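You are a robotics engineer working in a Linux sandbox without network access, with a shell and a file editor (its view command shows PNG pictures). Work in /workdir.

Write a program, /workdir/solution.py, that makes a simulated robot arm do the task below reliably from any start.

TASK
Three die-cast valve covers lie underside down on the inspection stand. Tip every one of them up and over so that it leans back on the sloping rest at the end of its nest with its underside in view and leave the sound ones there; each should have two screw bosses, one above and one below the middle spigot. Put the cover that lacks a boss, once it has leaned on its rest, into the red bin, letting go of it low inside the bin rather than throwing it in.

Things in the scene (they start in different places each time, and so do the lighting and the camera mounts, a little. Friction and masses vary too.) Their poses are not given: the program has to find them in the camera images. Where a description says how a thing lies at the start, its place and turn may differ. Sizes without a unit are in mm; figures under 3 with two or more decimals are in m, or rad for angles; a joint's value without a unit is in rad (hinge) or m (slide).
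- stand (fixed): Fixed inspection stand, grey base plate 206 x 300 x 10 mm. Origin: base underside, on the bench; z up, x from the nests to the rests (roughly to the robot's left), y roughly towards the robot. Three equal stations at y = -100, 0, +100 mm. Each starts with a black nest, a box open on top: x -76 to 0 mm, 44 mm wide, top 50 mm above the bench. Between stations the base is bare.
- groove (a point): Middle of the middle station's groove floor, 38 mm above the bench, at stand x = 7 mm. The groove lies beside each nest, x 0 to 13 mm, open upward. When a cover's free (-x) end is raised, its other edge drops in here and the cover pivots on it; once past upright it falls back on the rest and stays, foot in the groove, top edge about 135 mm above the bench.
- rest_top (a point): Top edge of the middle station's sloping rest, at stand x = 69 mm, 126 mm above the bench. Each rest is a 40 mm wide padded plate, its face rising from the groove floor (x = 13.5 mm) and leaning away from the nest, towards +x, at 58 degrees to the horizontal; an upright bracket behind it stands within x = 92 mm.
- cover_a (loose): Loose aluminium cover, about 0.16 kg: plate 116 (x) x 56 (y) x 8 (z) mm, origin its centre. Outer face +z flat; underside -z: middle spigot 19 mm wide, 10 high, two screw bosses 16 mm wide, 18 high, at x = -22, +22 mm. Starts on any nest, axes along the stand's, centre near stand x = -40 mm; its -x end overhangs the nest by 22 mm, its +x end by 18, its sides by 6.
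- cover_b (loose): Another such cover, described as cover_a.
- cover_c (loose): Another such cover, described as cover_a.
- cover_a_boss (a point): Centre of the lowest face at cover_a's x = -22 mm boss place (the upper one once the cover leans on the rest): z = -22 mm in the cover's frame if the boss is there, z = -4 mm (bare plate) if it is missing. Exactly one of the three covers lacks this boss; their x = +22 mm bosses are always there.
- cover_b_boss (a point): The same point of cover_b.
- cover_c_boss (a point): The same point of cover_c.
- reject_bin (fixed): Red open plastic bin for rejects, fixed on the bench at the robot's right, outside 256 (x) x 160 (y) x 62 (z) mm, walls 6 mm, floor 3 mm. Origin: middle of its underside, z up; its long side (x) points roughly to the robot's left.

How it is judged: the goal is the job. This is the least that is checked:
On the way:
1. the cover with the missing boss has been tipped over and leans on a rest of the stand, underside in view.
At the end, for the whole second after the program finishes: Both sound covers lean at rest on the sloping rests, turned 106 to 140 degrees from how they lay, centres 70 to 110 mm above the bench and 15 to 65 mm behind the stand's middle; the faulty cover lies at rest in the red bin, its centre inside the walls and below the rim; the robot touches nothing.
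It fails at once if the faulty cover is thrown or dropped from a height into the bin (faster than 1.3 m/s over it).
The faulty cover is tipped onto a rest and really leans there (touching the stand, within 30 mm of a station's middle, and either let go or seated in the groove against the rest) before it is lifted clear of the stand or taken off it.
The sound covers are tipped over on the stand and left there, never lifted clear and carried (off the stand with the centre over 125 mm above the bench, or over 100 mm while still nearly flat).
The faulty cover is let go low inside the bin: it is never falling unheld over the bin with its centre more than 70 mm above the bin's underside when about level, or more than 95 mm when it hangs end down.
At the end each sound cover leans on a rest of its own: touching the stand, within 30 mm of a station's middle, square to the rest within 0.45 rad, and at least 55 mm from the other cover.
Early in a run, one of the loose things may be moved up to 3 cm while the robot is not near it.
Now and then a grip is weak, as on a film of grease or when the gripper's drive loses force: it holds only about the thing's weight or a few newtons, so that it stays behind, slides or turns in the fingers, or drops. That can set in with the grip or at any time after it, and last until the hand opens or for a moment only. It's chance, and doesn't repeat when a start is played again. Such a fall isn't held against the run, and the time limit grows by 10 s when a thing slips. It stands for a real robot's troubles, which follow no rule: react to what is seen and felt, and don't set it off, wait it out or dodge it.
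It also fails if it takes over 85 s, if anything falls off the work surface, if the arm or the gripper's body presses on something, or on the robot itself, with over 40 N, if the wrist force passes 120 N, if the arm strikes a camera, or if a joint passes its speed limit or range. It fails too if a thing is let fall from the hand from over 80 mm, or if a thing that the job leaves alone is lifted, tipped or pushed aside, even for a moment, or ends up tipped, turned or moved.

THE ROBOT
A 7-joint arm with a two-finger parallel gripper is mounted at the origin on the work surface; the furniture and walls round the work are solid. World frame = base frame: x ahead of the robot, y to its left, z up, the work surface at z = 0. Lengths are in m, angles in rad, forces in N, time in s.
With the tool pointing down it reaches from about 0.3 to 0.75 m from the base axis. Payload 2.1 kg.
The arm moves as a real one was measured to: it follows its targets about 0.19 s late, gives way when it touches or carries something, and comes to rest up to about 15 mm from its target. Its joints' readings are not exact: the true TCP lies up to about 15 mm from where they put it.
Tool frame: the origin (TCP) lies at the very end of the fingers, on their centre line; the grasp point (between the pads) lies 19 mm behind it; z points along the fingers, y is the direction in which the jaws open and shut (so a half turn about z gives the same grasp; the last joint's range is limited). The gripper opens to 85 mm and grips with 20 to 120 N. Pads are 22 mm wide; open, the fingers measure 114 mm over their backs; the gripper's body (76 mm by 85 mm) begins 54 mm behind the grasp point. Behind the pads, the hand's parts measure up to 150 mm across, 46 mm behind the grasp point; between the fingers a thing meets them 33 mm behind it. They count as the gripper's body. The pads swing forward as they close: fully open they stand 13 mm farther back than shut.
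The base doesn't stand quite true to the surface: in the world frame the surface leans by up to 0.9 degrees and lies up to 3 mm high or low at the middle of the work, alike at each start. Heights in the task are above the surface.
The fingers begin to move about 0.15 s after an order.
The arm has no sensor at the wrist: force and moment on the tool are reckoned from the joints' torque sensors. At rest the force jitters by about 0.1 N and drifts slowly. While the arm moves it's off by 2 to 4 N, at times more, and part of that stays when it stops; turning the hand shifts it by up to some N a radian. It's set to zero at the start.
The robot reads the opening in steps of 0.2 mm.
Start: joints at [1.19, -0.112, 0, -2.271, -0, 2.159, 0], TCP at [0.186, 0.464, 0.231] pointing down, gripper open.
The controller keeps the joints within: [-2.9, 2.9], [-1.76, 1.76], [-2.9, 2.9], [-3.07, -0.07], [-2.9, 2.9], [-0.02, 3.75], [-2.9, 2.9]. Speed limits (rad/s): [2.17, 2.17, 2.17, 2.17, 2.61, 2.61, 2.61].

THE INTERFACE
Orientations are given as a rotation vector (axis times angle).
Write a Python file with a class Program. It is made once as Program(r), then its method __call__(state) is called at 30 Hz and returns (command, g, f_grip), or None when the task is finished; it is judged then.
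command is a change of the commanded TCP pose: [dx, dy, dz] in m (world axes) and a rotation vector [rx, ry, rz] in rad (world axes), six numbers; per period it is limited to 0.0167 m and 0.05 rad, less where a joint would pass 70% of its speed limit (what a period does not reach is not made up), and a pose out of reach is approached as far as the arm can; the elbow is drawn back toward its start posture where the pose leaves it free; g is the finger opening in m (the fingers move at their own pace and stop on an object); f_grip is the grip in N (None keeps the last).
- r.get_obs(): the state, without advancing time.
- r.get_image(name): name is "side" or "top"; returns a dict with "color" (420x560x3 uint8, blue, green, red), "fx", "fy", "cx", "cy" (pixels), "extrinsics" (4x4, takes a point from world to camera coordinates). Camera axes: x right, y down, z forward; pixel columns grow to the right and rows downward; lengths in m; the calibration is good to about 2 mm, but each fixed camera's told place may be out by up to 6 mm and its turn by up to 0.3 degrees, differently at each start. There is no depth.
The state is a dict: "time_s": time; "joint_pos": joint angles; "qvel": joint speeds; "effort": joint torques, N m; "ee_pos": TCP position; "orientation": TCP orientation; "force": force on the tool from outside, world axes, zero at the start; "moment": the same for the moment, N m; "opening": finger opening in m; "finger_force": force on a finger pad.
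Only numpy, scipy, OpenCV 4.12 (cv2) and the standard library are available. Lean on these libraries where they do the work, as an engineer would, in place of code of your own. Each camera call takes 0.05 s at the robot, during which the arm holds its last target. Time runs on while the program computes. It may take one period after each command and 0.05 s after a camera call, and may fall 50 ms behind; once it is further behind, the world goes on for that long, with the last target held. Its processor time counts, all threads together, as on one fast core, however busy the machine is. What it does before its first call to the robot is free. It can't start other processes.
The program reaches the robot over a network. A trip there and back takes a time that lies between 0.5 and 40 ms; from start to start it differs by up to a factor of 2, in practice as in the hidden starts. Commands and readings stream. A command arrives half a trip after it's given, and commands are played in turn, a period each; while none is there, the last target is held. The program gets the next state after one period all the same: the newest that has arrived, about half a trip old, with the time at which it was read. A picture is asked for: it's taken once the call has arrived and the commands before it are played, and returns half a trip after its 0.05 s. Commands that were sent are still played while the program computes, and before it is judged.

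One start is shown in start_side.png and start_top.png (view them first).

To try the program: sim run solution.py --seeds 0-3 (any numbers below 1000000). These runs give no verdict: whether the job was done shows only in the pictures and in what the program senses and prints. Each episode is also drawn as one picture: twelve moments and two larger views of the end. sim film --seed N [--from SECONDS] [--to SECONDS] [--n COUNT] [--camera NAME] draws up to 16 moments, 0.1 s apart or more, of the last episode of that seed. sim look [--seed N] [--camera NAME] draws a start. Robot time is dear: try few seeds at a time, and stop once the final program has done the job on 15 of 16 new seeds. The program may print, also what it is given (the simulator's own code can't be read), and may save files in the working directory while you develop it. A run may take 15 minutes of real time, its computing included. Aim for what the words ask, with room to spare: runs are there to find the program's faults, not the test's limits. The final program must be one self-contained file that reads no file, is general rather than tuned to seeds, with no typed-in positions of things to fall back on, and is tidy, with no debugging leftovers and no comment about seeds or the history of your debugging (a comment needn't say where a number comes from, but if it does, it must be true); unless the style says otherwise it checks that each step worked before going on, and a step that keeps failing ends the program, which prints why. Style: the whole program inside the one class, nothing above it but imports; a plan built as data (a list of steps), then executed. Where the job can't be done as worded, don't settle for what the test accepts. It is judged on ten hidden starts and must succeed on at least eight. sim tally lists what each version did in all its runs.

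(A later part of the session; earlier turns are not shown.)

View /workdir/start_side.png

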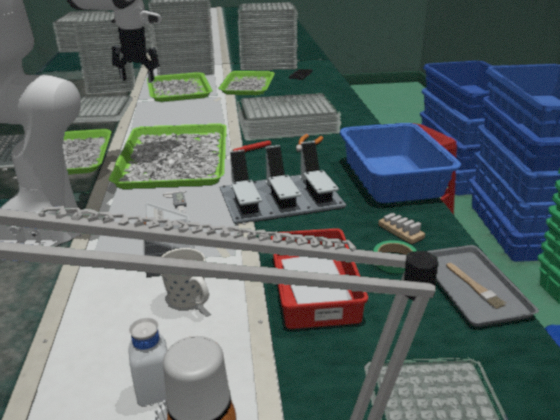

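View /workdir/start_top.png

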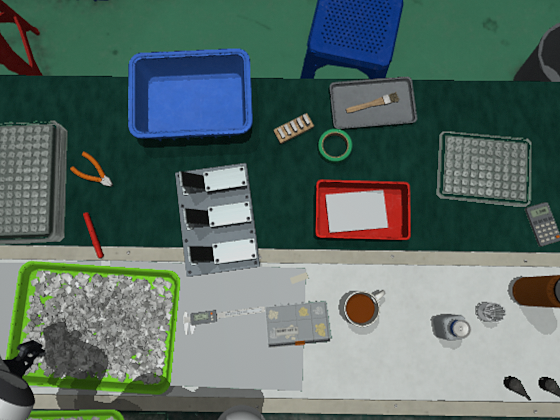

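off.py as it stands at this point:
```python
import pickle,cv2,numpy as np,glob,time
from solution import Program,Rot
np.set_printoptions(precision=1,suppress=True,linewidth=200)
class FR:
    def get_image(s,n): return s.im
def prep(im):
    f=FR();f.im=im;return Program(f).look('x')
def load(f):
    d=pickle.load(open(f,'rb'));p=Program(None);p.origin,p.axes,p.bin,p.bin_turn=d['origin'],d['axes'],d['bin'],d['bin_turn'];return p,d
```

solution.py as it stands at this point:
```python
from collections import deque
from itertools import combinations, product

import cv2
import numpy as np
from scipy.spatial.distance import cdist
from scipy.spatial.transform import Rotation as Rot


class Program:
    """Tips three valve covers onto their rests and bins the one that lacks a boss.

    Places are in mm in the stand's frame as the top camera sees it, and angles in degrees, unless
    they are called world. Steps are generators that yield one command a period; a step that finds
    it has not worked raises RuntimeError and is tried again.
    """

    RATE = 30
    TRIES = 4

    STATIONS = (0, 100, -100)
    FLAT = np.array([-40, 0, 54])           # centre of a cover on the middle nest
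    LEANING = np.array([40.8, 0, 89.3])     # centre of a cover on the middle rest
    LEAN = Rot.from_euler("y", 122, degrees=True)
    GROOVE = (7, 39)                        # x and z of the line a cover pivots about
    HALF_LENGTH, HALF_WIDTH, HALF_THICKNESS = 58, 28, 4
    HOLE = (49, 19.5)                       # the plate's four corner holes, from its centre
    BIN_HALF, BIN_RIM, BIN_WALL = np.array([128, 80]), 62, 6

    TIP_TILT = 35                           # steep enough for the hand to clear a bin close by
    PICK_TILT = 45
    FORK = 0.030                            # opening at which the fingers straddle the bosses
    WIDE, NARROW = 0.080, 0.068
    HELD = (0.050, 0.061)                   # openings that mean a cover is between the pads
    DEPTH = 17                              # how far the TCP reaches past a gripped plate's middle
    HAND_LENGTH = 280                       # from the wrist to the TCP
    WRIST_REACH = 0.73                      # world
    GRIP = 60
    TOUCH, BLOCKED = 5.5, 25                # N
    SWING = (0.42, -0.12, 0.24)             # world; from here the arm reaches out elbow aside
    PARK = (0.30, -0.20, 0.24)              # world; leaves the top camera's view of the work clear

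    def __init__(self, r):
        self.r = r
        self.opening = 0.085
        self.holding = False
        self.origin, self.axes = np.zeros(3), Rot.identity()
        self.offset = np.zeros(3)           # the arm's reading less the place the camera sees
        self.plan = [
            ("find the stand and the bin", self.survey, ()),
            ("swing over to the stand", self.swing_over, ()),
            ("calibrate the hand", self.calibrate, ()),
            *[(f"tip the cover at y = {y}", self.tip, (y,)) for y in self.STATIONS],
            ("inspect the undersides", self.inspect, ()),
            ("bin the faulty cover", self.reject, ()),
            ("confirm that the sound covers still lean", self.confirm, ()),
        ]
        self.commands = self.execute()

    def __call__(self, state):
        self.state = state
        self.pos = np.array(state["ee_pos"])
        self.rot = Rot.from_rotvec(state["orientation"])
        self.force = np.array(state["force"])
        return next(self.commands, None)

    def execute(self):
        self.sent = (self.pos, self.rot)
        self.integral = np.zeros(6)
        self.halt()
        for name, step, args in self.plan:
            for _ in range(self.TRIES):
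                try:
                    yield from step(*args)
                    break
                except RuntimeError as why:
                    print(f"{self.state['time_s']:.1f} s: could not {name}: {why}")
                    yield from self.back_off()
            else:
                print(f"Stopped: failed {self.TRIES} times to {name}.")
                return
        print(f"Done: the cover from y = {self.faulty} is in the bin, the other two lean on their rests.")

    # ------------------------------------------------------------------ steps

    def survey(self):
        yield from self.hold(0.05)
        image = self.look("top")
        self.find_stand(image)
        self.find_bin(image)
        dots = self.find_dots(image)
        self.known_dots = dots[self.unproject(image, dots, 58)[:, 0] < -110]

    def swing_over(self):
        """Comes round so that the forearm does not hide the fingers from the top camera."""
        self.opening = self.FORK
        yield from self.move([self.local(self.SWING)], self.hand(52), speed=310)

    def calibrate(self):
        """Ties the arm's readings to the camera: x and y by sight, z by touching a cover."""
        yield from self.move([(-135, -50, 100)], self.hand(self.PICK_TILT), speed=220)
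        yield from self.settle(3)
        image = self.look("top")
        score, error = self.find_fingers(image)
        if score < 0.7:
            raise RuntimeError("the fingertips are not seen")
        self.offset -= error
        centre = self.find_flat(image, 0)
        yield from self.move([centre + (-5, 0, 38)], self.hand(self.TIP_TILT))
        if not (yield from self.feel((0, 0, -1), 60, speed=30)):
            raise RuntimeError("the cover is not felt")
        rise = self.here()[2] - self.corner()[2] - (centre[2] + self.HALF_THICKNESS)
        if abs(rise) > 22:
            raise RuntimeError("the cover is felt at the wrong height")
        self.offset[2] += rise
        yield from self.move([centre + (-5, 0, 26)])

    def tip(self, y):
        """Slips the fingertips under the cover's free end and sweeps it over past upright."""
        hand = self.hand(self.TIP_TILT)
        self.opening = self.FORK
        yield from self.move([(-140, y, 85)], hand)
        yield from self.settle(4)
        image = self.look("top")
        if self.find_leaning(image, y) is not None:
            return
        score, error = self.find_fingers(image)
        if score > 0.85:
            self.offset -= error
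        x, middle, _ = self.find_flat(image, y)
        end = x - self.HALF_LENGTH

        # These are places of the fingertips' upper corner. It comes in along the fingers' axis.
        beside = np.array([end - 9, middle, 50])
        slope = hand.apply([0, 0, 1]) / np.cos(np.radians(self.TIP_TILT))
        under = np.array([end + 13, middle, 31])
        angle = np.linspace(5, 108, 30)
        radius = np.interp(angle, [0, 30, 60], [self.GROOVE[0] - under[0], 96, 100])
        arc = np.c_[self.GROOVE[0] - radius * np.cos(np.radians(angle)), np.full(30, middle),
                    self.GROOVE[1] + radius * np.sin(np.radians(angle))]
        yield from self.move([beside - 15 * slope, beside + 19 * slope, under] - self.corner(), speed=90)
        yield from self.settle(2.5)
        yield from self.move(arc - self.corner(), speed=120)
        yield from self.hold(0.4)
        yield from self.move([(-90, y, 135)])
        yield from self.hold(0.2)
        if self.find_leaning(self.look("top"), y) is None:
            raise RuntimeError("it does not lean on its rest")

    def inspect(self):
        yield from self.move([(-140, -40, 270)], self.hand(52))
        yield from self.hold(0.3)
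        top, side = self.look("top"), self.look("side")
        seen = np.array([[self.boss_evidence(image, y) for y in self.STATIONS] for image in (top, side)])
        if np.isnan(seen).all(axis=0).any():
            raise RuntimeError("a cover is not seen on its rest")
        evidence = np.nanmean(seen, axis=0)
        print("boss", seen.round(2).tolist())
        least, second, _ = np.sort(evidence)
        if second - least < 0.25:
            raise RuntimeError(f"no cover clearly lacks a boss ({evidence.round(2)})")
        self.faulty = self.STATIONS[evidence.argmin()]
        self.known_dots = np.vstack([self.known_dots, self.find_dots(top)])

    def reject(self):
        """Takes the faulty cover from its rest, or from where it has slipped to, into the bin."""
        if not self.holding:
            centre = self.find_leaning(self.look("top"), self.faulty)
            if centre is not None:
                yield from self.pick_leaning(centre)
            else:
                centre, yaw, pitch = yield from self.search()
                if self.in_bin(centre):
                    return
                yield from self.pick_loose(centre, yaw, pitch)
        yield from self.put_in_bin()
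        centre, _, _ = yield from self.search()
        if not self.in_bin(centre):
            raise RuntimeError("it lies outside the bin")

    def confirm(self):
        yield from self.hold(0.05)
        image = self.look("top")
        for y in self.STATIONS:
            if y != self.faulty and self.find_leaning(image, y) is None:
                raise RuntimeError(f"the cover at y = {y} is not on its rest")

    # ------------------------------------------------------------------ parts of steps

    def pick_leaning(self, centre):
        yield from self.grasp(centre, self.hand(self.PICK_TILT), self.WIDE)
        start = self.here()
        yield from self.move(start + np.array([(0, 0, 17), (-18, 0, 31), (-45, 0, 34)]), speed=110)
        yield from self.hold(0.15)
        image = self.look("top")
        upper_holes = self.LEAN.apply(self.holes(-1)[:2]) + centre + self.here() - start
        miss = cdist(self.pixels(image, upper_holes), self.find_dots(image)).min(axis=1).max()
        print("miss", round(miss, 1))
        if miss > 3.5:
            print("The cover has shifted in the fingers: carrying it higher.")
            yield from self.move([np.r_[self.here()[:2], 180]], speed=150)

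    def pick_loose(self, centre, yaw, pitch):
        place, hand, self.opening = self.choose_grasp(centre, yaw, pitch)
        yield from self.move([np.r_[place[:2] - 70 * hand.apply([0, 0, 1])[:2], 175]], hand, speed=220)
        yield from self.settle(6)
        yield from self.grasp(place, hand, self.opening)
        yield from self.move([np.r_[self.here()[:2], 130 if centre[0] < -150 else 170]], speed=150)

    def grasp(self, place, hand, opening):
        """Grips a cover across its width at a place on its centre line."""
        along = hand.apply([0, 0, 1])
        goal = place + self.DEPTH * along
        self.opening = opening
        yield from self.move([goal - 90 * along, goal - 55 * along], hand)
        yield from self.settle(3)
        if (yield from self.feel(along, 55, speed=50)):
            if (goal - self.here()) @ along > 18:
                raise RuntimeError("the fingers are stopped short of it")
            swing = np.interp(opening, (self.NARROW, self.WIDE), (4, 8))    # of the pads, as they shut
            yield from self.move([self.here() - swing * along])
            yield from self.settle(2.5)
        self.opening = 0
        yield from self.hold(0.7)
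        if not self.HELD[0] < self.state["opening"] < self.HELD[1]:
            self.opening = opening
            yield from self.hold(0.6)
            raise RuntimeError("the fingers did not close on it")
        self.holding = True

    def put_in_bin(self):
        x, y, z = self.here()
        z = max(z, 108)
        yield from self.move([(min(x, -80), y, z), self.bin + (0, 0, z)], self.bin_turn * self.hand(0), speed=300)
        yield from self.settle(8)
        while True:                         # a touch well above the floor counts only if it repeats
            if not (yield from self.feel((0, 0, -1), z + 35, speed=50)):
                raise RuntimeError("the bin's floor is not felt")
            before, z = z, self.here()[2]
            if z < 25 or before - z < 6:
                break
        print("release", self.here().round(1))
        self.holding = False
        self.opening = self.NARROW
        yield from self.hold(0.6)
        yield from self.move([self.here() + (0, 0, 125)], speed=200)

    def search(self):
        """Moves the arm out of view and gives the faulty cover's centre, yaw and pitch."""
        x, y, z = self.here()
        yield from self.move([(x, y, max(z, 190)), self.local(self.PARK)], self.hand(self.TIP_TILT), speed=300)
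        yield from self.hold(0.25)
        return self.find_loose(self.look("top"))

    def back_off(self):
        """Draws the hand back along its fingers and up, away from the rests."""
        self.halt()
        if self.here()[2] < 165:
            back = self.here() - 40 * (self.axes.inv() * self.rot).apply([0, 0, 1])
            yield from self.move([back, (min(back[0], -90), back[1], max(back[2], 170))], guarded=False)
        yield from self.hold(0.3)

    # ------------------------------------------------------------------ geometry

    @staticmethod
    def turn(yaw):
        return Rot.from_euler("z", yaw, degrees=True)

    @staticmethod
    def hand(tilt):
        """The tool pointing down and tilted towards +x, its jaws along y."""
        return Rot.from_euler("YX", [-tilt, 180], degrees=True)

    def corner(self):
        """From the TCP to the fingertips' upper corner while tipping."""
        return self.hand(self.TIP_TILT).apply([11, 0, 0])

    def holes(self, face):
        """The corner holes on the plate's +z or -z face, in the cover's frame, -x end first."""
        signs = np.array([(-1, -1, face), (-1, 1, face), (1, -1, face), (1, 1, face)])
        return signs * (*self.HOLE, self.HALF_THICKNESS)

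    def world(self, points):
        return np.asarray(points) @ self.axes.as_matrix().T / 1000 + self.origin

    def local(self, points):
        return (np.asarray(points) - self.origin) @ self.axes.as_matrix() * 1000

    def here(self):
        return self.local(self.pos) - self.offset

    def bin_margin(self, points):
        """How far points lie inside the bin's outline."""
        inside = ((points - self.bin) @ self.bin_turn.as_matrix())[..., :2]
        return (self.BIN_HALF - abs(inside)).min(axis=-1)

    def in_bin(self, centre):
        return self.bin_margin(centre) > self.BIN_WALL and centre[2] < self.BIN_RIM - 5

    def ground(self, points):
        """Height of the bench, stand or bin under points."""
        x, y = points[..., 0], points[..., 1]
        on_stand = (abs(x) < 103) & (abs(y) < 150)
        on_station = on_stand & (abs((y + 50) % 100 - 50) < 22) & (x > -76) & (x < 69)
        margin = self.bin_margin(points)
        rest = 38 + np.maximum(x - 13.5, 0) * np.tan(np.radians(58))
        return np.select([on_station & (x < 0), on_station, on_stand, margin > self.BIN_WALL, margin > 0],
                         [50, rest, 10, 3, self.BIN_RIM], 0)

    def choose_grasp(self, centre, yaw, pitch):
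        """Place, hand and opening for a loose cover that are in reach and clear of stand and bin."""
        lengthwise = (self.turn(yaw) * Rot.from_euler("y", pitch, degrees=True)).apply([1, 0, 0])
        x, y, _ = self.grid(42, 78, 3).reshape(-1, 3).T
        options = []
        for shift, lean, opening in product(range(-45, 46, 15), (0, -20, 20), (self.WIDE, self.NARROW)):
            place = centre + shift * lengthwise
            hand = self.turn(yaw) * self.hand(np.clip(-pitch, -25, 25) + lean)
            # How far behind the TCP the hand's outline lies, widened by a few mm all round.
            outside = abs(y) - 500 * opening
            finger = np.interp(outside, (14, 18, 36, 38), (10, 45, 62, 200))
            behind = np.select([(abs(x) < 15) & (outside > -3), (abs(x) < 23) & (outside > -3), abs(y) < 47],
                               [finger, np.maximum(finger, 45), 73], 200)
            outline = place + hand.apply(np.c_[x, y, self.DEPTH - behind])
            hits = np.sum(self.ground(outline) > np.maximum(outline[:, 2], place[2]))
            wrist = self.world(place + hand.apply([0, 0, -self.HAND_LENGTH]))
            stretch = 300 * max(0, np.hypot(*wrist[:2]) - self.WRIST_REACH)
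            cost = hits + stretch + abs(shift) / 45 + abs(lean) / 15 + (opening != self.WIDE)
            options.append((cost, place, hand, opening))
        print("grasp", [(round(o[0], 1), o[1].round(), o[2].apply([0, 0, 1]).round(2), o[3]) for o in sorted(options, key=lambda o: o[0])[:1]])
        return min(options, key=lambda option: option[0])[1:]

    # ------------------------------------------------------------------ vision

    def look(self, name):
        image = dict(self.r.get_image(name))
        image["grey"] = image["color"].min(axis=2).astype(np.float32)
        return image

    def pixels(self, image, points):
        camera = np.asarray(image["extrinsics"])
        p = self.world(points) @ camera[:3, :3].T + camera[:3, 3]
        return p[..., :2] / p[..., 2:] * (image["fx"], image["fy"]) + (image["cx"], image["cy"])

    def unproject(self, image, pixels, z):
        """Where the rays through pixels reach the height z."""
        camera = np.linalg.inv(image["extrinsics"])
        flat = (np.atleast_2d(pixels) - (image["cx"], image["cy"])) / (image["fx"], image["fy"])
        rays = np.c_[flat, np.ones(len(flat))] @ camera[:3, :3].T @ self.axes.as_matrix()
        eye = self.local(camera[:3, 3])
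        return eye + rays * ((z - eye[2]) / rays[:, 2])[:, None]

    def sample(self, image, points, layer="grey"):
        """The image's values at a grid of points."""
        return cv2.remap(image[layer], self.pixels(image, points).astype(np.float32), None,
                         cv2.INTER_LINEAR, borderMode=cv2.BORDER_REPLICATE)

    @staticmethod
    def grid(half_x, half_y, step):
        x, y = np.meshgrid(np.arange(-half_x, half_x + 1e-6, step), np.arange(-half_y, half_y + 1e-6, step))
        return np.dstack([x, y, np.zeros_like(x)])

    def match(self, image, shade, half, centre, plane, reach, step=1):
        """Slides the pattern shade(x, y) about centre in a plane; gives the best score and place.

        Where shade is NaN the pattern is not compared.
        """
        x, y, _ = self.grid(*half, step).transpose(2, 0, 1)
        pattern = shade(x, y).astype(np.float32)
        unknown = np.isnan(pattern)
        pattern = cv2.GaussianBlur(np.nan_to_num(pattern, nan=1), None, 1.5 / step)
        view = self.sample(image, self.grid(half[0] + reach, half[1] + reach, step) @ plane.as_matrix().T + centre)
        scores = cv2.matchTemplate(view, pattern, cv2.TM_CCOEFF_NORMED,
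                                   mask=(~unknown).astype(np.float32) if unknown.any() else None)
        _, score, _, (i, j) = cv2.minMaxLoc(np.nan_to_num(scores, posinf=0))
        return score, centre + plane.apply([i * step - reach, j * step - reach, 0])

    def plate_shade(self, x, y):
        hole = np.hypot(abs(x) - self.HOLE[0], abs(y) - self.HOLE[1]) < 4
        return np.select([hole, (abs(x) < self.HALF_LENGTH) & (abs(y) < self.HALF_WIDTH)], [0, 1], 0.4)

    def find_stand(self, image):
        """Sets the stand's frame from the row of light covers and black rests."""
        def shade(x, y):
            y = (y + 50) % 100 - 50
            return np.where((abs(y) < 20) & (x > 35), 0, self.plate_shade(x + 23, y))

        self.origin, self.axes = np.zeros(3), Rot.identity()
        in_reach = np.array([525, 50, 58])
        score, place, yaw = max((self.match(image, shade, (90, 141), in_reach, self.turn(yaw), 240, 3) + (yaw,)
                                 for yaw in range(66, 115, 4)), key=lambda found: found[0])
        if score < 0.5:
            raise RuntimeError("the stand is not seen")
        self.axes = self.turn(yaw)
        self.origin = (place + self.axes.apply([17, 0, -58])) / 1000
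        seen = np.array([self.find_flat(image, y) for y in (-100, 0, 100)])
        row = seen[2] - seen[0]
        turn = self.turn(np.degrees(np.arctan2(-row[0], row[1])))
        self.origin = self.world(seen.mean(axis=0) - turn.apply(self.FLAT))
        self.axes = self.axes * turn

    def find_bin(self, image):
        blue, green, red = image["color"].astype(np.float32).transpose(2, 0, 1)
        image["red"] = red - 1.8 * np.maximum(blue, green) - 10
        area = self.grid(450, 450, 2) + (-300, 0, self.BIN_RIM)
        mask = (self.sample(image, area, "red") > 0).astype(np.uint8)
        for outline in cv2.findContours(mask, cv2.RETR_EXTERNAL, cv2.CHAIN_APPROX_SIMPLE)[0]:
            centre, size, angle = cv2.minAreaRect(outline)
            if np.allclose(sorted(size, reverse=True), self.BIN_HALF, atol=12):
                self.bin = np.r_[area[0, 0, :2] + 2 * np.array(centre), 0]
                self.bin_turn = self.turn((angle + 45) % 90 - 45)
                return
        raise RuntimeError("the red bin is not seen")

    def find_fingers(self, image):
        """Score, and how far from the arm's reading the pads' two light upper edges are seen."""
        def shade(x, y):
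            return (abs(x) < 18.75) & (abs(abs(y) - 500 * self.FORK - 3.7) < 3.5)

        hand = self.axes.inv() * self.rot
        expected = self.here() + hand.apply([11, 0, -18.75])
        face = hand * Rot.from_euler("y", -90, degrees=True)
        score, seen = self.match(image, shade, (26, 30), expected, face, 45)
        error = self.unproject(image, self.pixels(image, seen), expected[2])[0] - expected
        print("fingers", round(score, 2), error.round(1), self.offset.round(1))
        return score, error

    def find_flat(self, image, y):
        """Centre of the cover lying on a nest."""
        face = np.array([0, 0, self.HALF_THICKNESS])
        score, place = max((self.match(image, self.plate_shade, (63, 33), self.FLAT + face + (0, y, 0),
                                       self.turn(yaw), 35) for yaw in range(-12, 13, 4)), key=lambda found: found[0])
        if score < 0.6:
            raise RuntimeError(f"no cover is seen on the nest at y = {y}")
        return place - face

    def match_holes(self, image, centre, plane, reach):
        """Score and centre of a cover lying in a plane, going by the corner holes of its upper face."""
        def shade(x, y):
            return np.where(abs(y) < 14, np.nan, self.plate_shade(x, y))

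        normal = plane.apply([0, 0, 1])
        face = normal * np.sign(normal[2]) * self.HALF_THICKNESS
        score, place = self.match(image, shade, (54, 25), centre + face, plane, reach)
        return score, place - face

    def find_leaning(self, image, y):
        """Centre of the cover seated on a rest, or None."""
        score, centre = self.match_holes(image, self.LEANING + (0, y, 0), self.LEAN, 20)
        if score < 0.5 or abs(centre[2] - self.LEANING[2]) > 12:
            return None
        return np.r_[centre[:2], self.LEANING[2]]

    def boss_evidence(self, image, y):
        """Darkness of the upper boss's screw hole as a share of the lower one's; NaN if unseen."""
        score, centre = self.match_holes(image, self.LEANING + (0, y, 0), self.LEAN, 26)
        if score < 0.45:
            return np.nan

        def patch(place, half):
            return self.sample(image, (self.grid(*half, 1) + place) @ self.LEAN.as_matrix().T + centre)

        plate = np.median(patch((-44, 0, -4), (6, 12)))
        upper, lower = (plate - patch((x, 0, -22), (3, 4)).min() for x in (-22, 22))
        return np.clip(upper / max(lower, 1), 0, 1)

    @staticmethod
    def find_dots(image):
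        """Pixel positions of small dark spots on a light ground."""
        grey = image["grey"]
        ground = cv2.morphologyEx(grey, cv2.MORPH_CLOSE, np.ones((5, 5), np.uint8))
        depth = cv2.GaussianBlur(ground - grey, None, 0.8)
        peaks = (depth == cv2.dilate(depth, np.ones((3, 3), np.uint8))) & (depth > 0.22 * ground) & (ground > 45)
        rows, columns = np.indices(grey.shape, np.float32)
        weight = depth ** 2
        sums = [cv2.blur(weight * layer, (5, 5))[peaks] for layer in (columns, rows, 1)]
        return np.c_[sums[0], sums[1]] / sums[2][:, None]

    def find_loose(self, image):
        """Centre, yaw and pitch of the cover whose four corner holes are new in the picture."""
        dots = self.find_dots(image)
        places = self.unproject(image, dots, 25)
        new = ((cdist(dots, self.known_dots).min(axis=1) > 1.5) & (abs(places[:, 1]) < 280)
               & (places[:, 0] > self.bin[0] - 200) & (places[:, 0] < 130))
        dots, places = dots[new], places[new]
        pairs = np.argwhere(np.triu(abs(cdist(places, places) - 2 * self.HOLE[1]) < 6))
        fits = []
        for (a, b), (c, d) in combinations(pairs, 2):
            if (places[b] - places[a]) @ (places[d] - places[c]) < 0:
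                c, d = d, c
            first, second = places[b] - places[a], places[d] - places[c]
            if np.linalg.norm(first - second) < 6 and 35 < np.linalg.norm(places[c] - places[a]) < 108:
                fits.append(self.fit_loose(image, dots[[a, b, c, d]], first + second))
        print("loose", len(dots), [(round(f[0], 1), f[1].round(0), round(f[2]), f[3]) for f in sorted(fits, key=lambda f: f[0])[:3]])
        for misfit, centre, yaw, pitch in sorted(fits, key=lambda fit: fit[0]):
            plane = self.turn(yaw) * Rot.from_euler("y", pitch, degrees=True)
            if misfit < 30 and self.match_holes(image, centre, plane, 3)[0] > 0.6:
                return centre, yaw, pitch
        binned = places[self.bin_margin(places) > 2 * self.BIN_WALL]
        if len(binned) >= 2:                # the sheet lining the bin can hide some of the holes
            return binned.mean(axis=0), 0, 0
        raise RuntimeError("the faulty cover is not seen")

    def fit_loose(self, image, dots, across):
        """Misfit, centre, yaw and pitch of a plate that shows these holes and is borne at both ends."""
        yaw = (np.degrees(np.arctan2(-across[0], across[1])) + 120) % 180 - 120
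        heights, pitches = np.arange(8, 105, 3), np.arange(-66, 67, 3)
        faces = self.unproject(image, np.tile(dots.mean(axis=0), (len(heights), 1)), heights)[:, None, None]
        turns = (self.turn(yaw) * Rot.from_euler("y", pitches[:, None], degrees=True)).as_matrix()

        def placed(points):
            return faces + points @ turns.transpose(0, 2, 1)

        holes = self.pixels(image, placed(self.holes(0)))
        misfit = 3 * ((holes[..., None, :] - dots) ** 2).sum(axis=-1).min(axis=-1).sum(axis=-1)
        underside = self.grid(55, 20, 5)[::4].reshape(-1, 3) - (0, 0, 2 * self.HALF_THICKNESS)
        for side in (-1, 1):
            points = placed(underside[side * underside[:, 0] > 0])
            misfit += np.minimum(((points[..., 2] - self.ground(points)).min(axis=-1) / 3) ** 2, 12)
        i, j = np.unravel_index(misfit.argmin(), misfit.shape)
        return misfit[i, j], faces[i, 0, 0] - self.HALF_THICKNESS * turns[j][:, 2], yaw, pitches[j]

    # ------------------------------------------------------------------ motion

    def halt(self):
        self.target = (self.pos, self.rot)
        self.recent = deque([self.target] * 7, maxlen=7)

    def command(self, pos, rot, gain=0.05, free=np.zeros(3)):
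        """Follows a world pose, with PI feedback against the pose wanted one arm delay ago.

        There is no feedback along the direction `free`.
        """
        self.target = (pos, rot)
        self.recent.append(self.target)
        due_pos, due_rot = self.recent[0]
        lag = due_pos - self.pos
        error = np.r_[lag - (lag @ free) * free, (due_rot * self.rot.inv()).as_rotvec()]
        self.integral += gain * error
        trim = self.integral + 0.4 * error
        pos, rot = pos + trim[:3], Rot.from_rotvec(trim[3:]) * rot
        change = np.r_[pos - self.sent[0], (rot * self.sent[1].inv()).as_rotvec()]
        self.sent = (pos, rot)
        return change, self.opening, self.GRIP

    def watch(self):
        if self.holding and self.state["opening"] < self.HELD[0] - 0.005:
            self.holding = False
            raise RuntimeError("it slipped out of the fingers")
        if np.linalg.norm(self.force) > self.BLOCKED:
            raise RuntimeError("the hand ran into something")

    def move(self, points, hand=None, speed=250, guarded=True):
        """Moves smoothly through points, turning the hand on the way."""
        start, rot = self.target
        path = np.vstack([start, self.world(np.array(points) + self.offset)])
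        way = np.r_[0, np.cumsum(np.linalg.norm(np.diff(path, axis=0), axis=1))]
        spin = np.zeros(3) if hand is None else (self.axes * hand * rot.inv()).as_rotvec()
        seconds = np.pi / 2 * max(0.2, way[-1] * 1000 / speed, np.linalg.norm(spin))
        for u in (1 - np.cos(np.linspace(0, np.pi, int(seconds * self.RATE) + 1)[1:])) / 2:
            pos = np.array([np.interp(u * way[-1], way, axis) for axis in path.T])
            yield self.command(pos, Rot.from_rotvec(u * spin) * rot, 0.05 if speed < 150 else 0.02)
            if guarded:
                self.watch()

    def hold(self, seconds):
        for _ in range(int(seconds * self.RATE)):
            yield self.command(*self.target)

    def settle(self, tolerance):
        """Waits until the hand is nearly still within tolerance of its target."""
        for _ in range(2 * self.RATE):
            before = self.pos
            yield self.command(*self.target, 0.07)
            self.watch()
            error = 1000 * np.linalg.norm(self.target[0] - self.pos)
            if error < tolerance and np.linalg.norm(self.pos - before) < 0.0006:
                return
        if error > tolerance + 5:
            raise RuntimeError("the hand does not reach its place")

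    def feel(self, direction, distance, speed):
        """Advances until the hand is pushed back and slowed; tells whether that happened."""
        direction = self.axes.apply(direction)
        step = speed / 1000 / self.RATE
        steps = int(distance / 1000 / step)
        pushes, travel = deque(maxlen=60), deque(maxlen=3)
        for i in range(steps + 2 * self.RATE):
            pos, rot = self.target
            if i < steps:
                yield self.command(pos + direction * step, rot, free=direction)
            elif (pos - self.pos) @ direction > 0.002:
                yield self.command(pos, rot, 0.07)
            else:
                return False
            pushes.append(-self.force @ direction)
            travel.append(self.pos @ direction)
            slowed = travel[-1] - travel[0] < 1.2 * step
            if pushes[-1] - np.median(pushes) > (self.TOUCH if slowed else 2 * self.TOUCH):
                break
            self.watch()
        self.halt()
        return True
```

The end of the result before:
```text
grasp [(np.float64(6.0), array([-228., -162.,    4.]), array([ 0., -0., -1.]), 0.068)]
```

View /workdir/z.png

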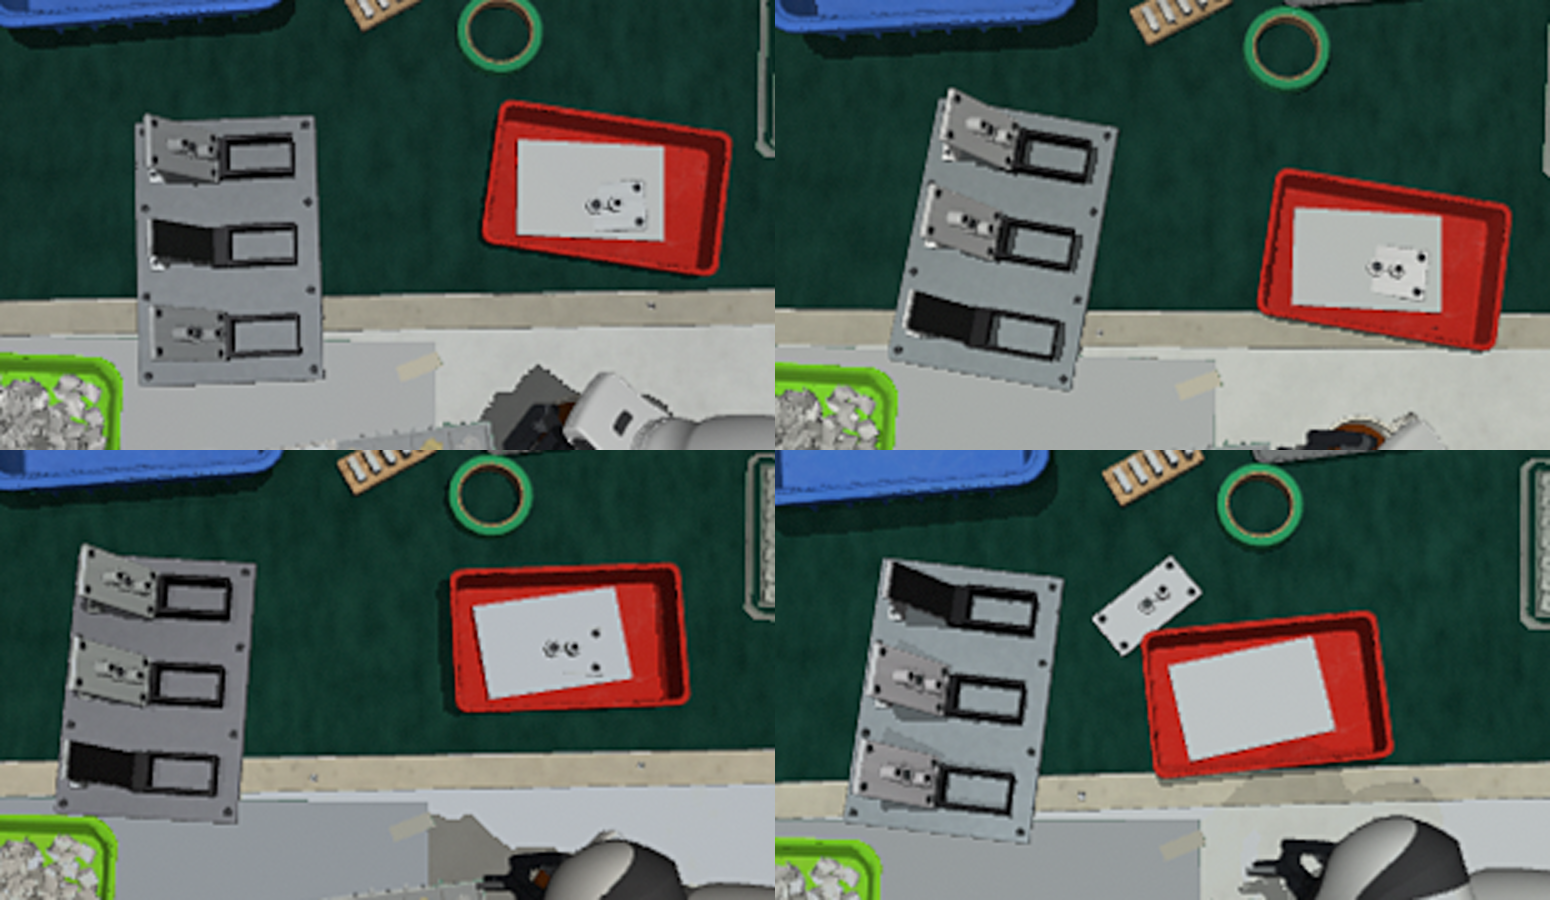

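```bash
cd /workdir; python3 - <<'E'
s=open('solution.py').read()
s=s.replace('''        yield from self.hold(0.15)
        image = self.look("top")
        upper''','''        yield from self.hold(0.15)
        self.watch()
        image = self.look("top")
        upper''')
open('solution.py','w').write(s)
E
echo "{(557,160):[(-230,.35)],(555,70):[(51,.25)],(572,97):[(-90,.35)]}" > drops.txt
mv d/r*.pkl d/old; cat solution.py devtail.py droptail.py > devd.py; sim run devd.py --seeds 1,2,4 | grep -v fingers\ 0
```

```text
seed 1: ran (59.26 s, 0.3 s of it while the program computed)
  peaks (forces smoothed over 0.04 s; joint_speed as a share of its limit): {'wrist_N': 14.43, 'joint_speed': 0.56}
  printed:
    boss [[0.949999988079071, 0.9200000166893005, 0.12999999523162842], [1.0, 0.9300000071525574, 0.029999999329447746]]
    miss 0.9
    DROP 37.1 [-239.  -25.  110.]
    37.7 s: could not bin the faulty cover: it slipped out of the fingers
    loose 26 [(np.float64(0.5), array([-278.,    6.,    4.]), -24, np.int64(0))]
    grasp [(np.float64(0.0), array([-278.,    6.,    4.]), array([-0., -0., -1.]), 0.08)]
    release [-486.4  112.4    8.5]
    loose 33 [(np.float64(670.6), array([-458.,  219.,   18.]), -65, np.int64(-66)), (np.float64(677.7), array([-498.,  162.,    5.]), -69, np.int64(-36)), (np.float64(794.8), array([-496.,  162.,    5.]), -68, np.int64(-39))]
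    Done: the cover from y = -100 is in the bin, the other two lean on their rests.
    r5566_1598 yaw 98.6 q2min -1.24 q4 -2.87 -1.43
seed 2: ran (56.53 s, 0.37 s of it while the program computed)
  peaks (forces smoothed over 0.04 s; joint_speed as a share of its limit): {'wrist_N': 11.49, 'joint_speed': 0.51}
  printed:
    boss [[1.0, 0.9700000286102295, 0.0], [1.0, 1.0, 0.0]]
    DROP 34.2 [  50. -106.   92.]
    miss 7.5
    The cover has shifted in the fingers: carrying it higher.
    34.8 s: could not bin the faulty cover: it slipped out of the fingers
    loose 37 [(np.float64(0.4), array([ -45., -101.,   55.]), 0, np.int64(0)), (np.float64(16.3), array([-28., -95.,  47.]), 1, np.int64(-48)), (np.float64(82.7), array([-49., -84.,  48.]), -91, np.int64(60))]
    grasp [(np.float64(0.0), array([ -45., -101.,   55.]), array([ 0., -0., -1.]), 0.08)]
    release [-315.2  -89.     7. ]
    loose 28 [(np.float64(605.7), array([-361.,  -67.,    6.]), -114, np.int64(66))]
    Done: the cover from y = -100 is in the bin, the other two lean on their rests.
    r5549_703 yaw 81.7 q2min -1.10 q4 -2.94 -1.71
seed 4: ran (60.02 s, 0.22 s of it while the program computed)
  peaks (forces smoothed over 0.04 s; joint_speed as a share of its limit): {'wrist_N': 22.08, 'joint_speed': 0.68}
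  printed:
    boss [[0.9599999785423279, 1.0, 0.029999999329447746], [1.0, 0.9200000166893005, 0.0]]
    miss 0.6
    DROP 35.9 [ -91. -106.  109.]
    36.5 s: could not bin the faulty cover: it slipped out of the fingers
    loose 31 [(np.float64(0.3), array([-197., -126.,    4.]), 39, np.int64(0)), (np.float64(882.5), array([-381.,  200.,    6.]), -39, np.int64(-66))]
    grasp [(np.float64(17.2), array([-185., -117.,    4.]), array([ 0.27,  0.21, -0.94]), 0.08)]
    42.9 s: could not bin the faulty cover: the hand ran into something
    loose 28 [(np.float64(0.3), array([-197., -126.,    4.]), 39, np.int64(0))]
    grasp [(np.float64(17.2), array([-185., -117.,    4.]), array([ 0.27,  0.22, -0.94]), 0.08)]
    50.3 s: could not bin the faulty cover: the hand ran into something
    loose 29 [(np.float64(0.3), array([-197., -126.,    4.]), 39, np.int64(0)), (np.float64(1206.3), array([-429.,  150.,    6.]), -49, np.int64(66)), (np.float64(1350.9), array([-428.,  151.,    6.]), -49, np.int64(66))]
    grasp [(np.float64(17.2), array([-185., -117.,    4.]), array([ 0.27,  0.22, -0.94]), 0.08)]
    57.6 s: could not bin the faulty cover: the hand ran into something
    Stopped: failed 4 times to bin the faulty cover.
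    r5717_972 yaw 81.4 q2min -1.26 q4 -2.94 -0.93
seed 1 drawn, picture: /workdir/pics/film_25_1.png
seed 2 drawn, picture: /workdir/pics/film_25_2.png
seed 4 drawn, picture: /workdir/pics/film_25_4.png
3 run
```

```bash
cd /workdir; python3 - <<'E'
s=open('solution.py').read()
def rep(a,b):
    global s
    assert s.count(a)==1,a
    s=s.replace(a,b)
def between(a,b,new):
    global s
    i=s.index(a);j=s.index(b,i) if b else len(s);s=s[:i]+new+s[j:]
rep('''    WIDE, NARROW = 0.080, 0.068
    HELD = (0.050, 0.061)                   # openings that mean a cover is between the pads
''','''    WIDE, NARROW = 0.080, 0.068             # openings to take a cover across its plate
    PINCH = 0.036                           # opening to take a hemmed-in cover by its spigot
''')
rep("    HOLE = (49","    SPIGOT_WIDTH = 19\n    HOLE = (49")
rep("        self.holding = False\n        self.origin","        self.held = None                    # the opening at which a cover was gripped\n        self.origin")
rep("if not self.holding:","if self.held is None:")
rep("np.interp(opening, (self.NARROW, self.WIDE), (4, 8))    #","np.interp(opening, (self.PINCH, self.NARROW, self.WIDE), (2, 4, 8))\n            #")
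rep("\n            # of the pads, as they shut\n            yield from self.move([self.here() - swing * along])","\n            yield from self.move([self.here() - swing * along])     # the pads swing forward as they shut")
rep('''        if not self.HELD[0] < self.state["opening"] < self.HELD[1]:''','''        width = self.SPIGOT_WIDTH if opening == self.PINCH else 2 * self.HALF_WIDTH
        if abs(1000 * self.state["opening"] - width) > 6:''')
rep("self.holding = True",'self.held = self.state["opening"]')
rep('''        self.holding = False
        self.opening = self.NARROW''','''        self.opening, self.held = self.held + 0.013, None''')
rep('''        if self.holding and self.state["opening"] < self.HELD[0] - 0.005:
            self.holding = False''','''        if self.held is not None and self.state["opening"] < self.held - 0.008:
            self.held = None''')
rep("Grips a cover across its width at a place on its centre line.","Grips a cover crosswise at a place on its centre line.")
between("        lengthwise = (self.turn","            hand = self.turn(yaw) * self.hand(np.clip(-pitch, -25, 25) + lean)",'''        plane = self.turn(yaw) * Rot.from_euler("y", pitch, degrees=True)
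        grips = [((shift, 0, 0), opening, abs(shift) / 45 + (opening != self.WIDE))
                 for shift, opening in product(range(-45, 46, 15), (self.WIDE, self.NARROW))]
        grips.append(((0, 0, self.DEPTH), self.PINCH, 4))
        x, y, _ = self.grid(42, 78, 3).reshape(-1, 3).T
        options = []
        for (spot, opening, dislike), lean in product(grips, (0, -20, 20)):
            place = centre + plane.apply(spot)
''')
rep("hits + stretch + abs(shift) / 45 + abs(lean) / 15 + (opening != self.WIDE)","hits + stretch + dislike + abs(lean) / 15")
rep("np.maximum(outline[:, 2], place[2])","np.maximum(outline[:, 2], centre[2])")
open('solution.py','w').write(s)
E
sed -i 's/s.holding/s.held/' droptail.py
python3 - <<'E'
from off import *
p,d=load('d/r5717_972.pkl');p.choose_grasp(np.array([-197,-130,4.]),46,0);p.choose_grasp(np.array([-197,-126,4.]),39,0)
E
mv d/r*.pkl d/old; cat solution.py devtail.py droptail.py > devd.py; sim run devd.py --seeds 4 | grep -v fingers\ 0
```

```text
grasp [(np.float64(6.0), array([-228., -162.,    4.]), array([ 0., -0., -1.]), 0.068)]
grasp [(np.float64(17.2), array([-185., -117.,    4.]), array([ 0.3,  0.2, -0.9]), 0.08)]
seed 4: ran (58.47 s, 0.28 s of it while the program computed)
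  peaks (forces smoothed over 0.04 s; joint_speed as a share of its limit): {'wrist_N': 11.32, 'joint_speed': 0.65}
  printed:
    boss [[1.0, 1.0, 0.029999999329447746], [1.0, 0.9100000262260437, 0.019999999552965164]]
    miss 1.0
    DROP 35.9 [ -97. -105.  109.]
    36.5 s: could not bin the faulty cover: it slipped out of the fingers
    loose 28 [(np.float64(6.6), array([-183., -172.,    7.]), 16, np.int64(6)), (np.float64(599.4), array([-495.,  224.,    6.]), 50, np.int64(-66)), (np.float64(656.0), array([-460.,  180.,    6.]), -65, np.int64(54))]
    grasp [(np.float64(0.0), array([-183., -172.,    7.]), array([-0.1 , -0.03, -0.99]), 0.08)]
    release [-333.4  -34.3    9.4]
    loose 29 [(np.float64(1396.3), array([-422.,  152.,    6.]), -49, np.int64(-66))]
    Done: the cover from y = -100 is in the bin, the other two lean on their rests.
    r5717_972 yaw 81.4 q2min -1.16 q4 -2.94 -1.36
seed 4 drawn, picture: /workdir/pics/film_26_4.png
1 run
```

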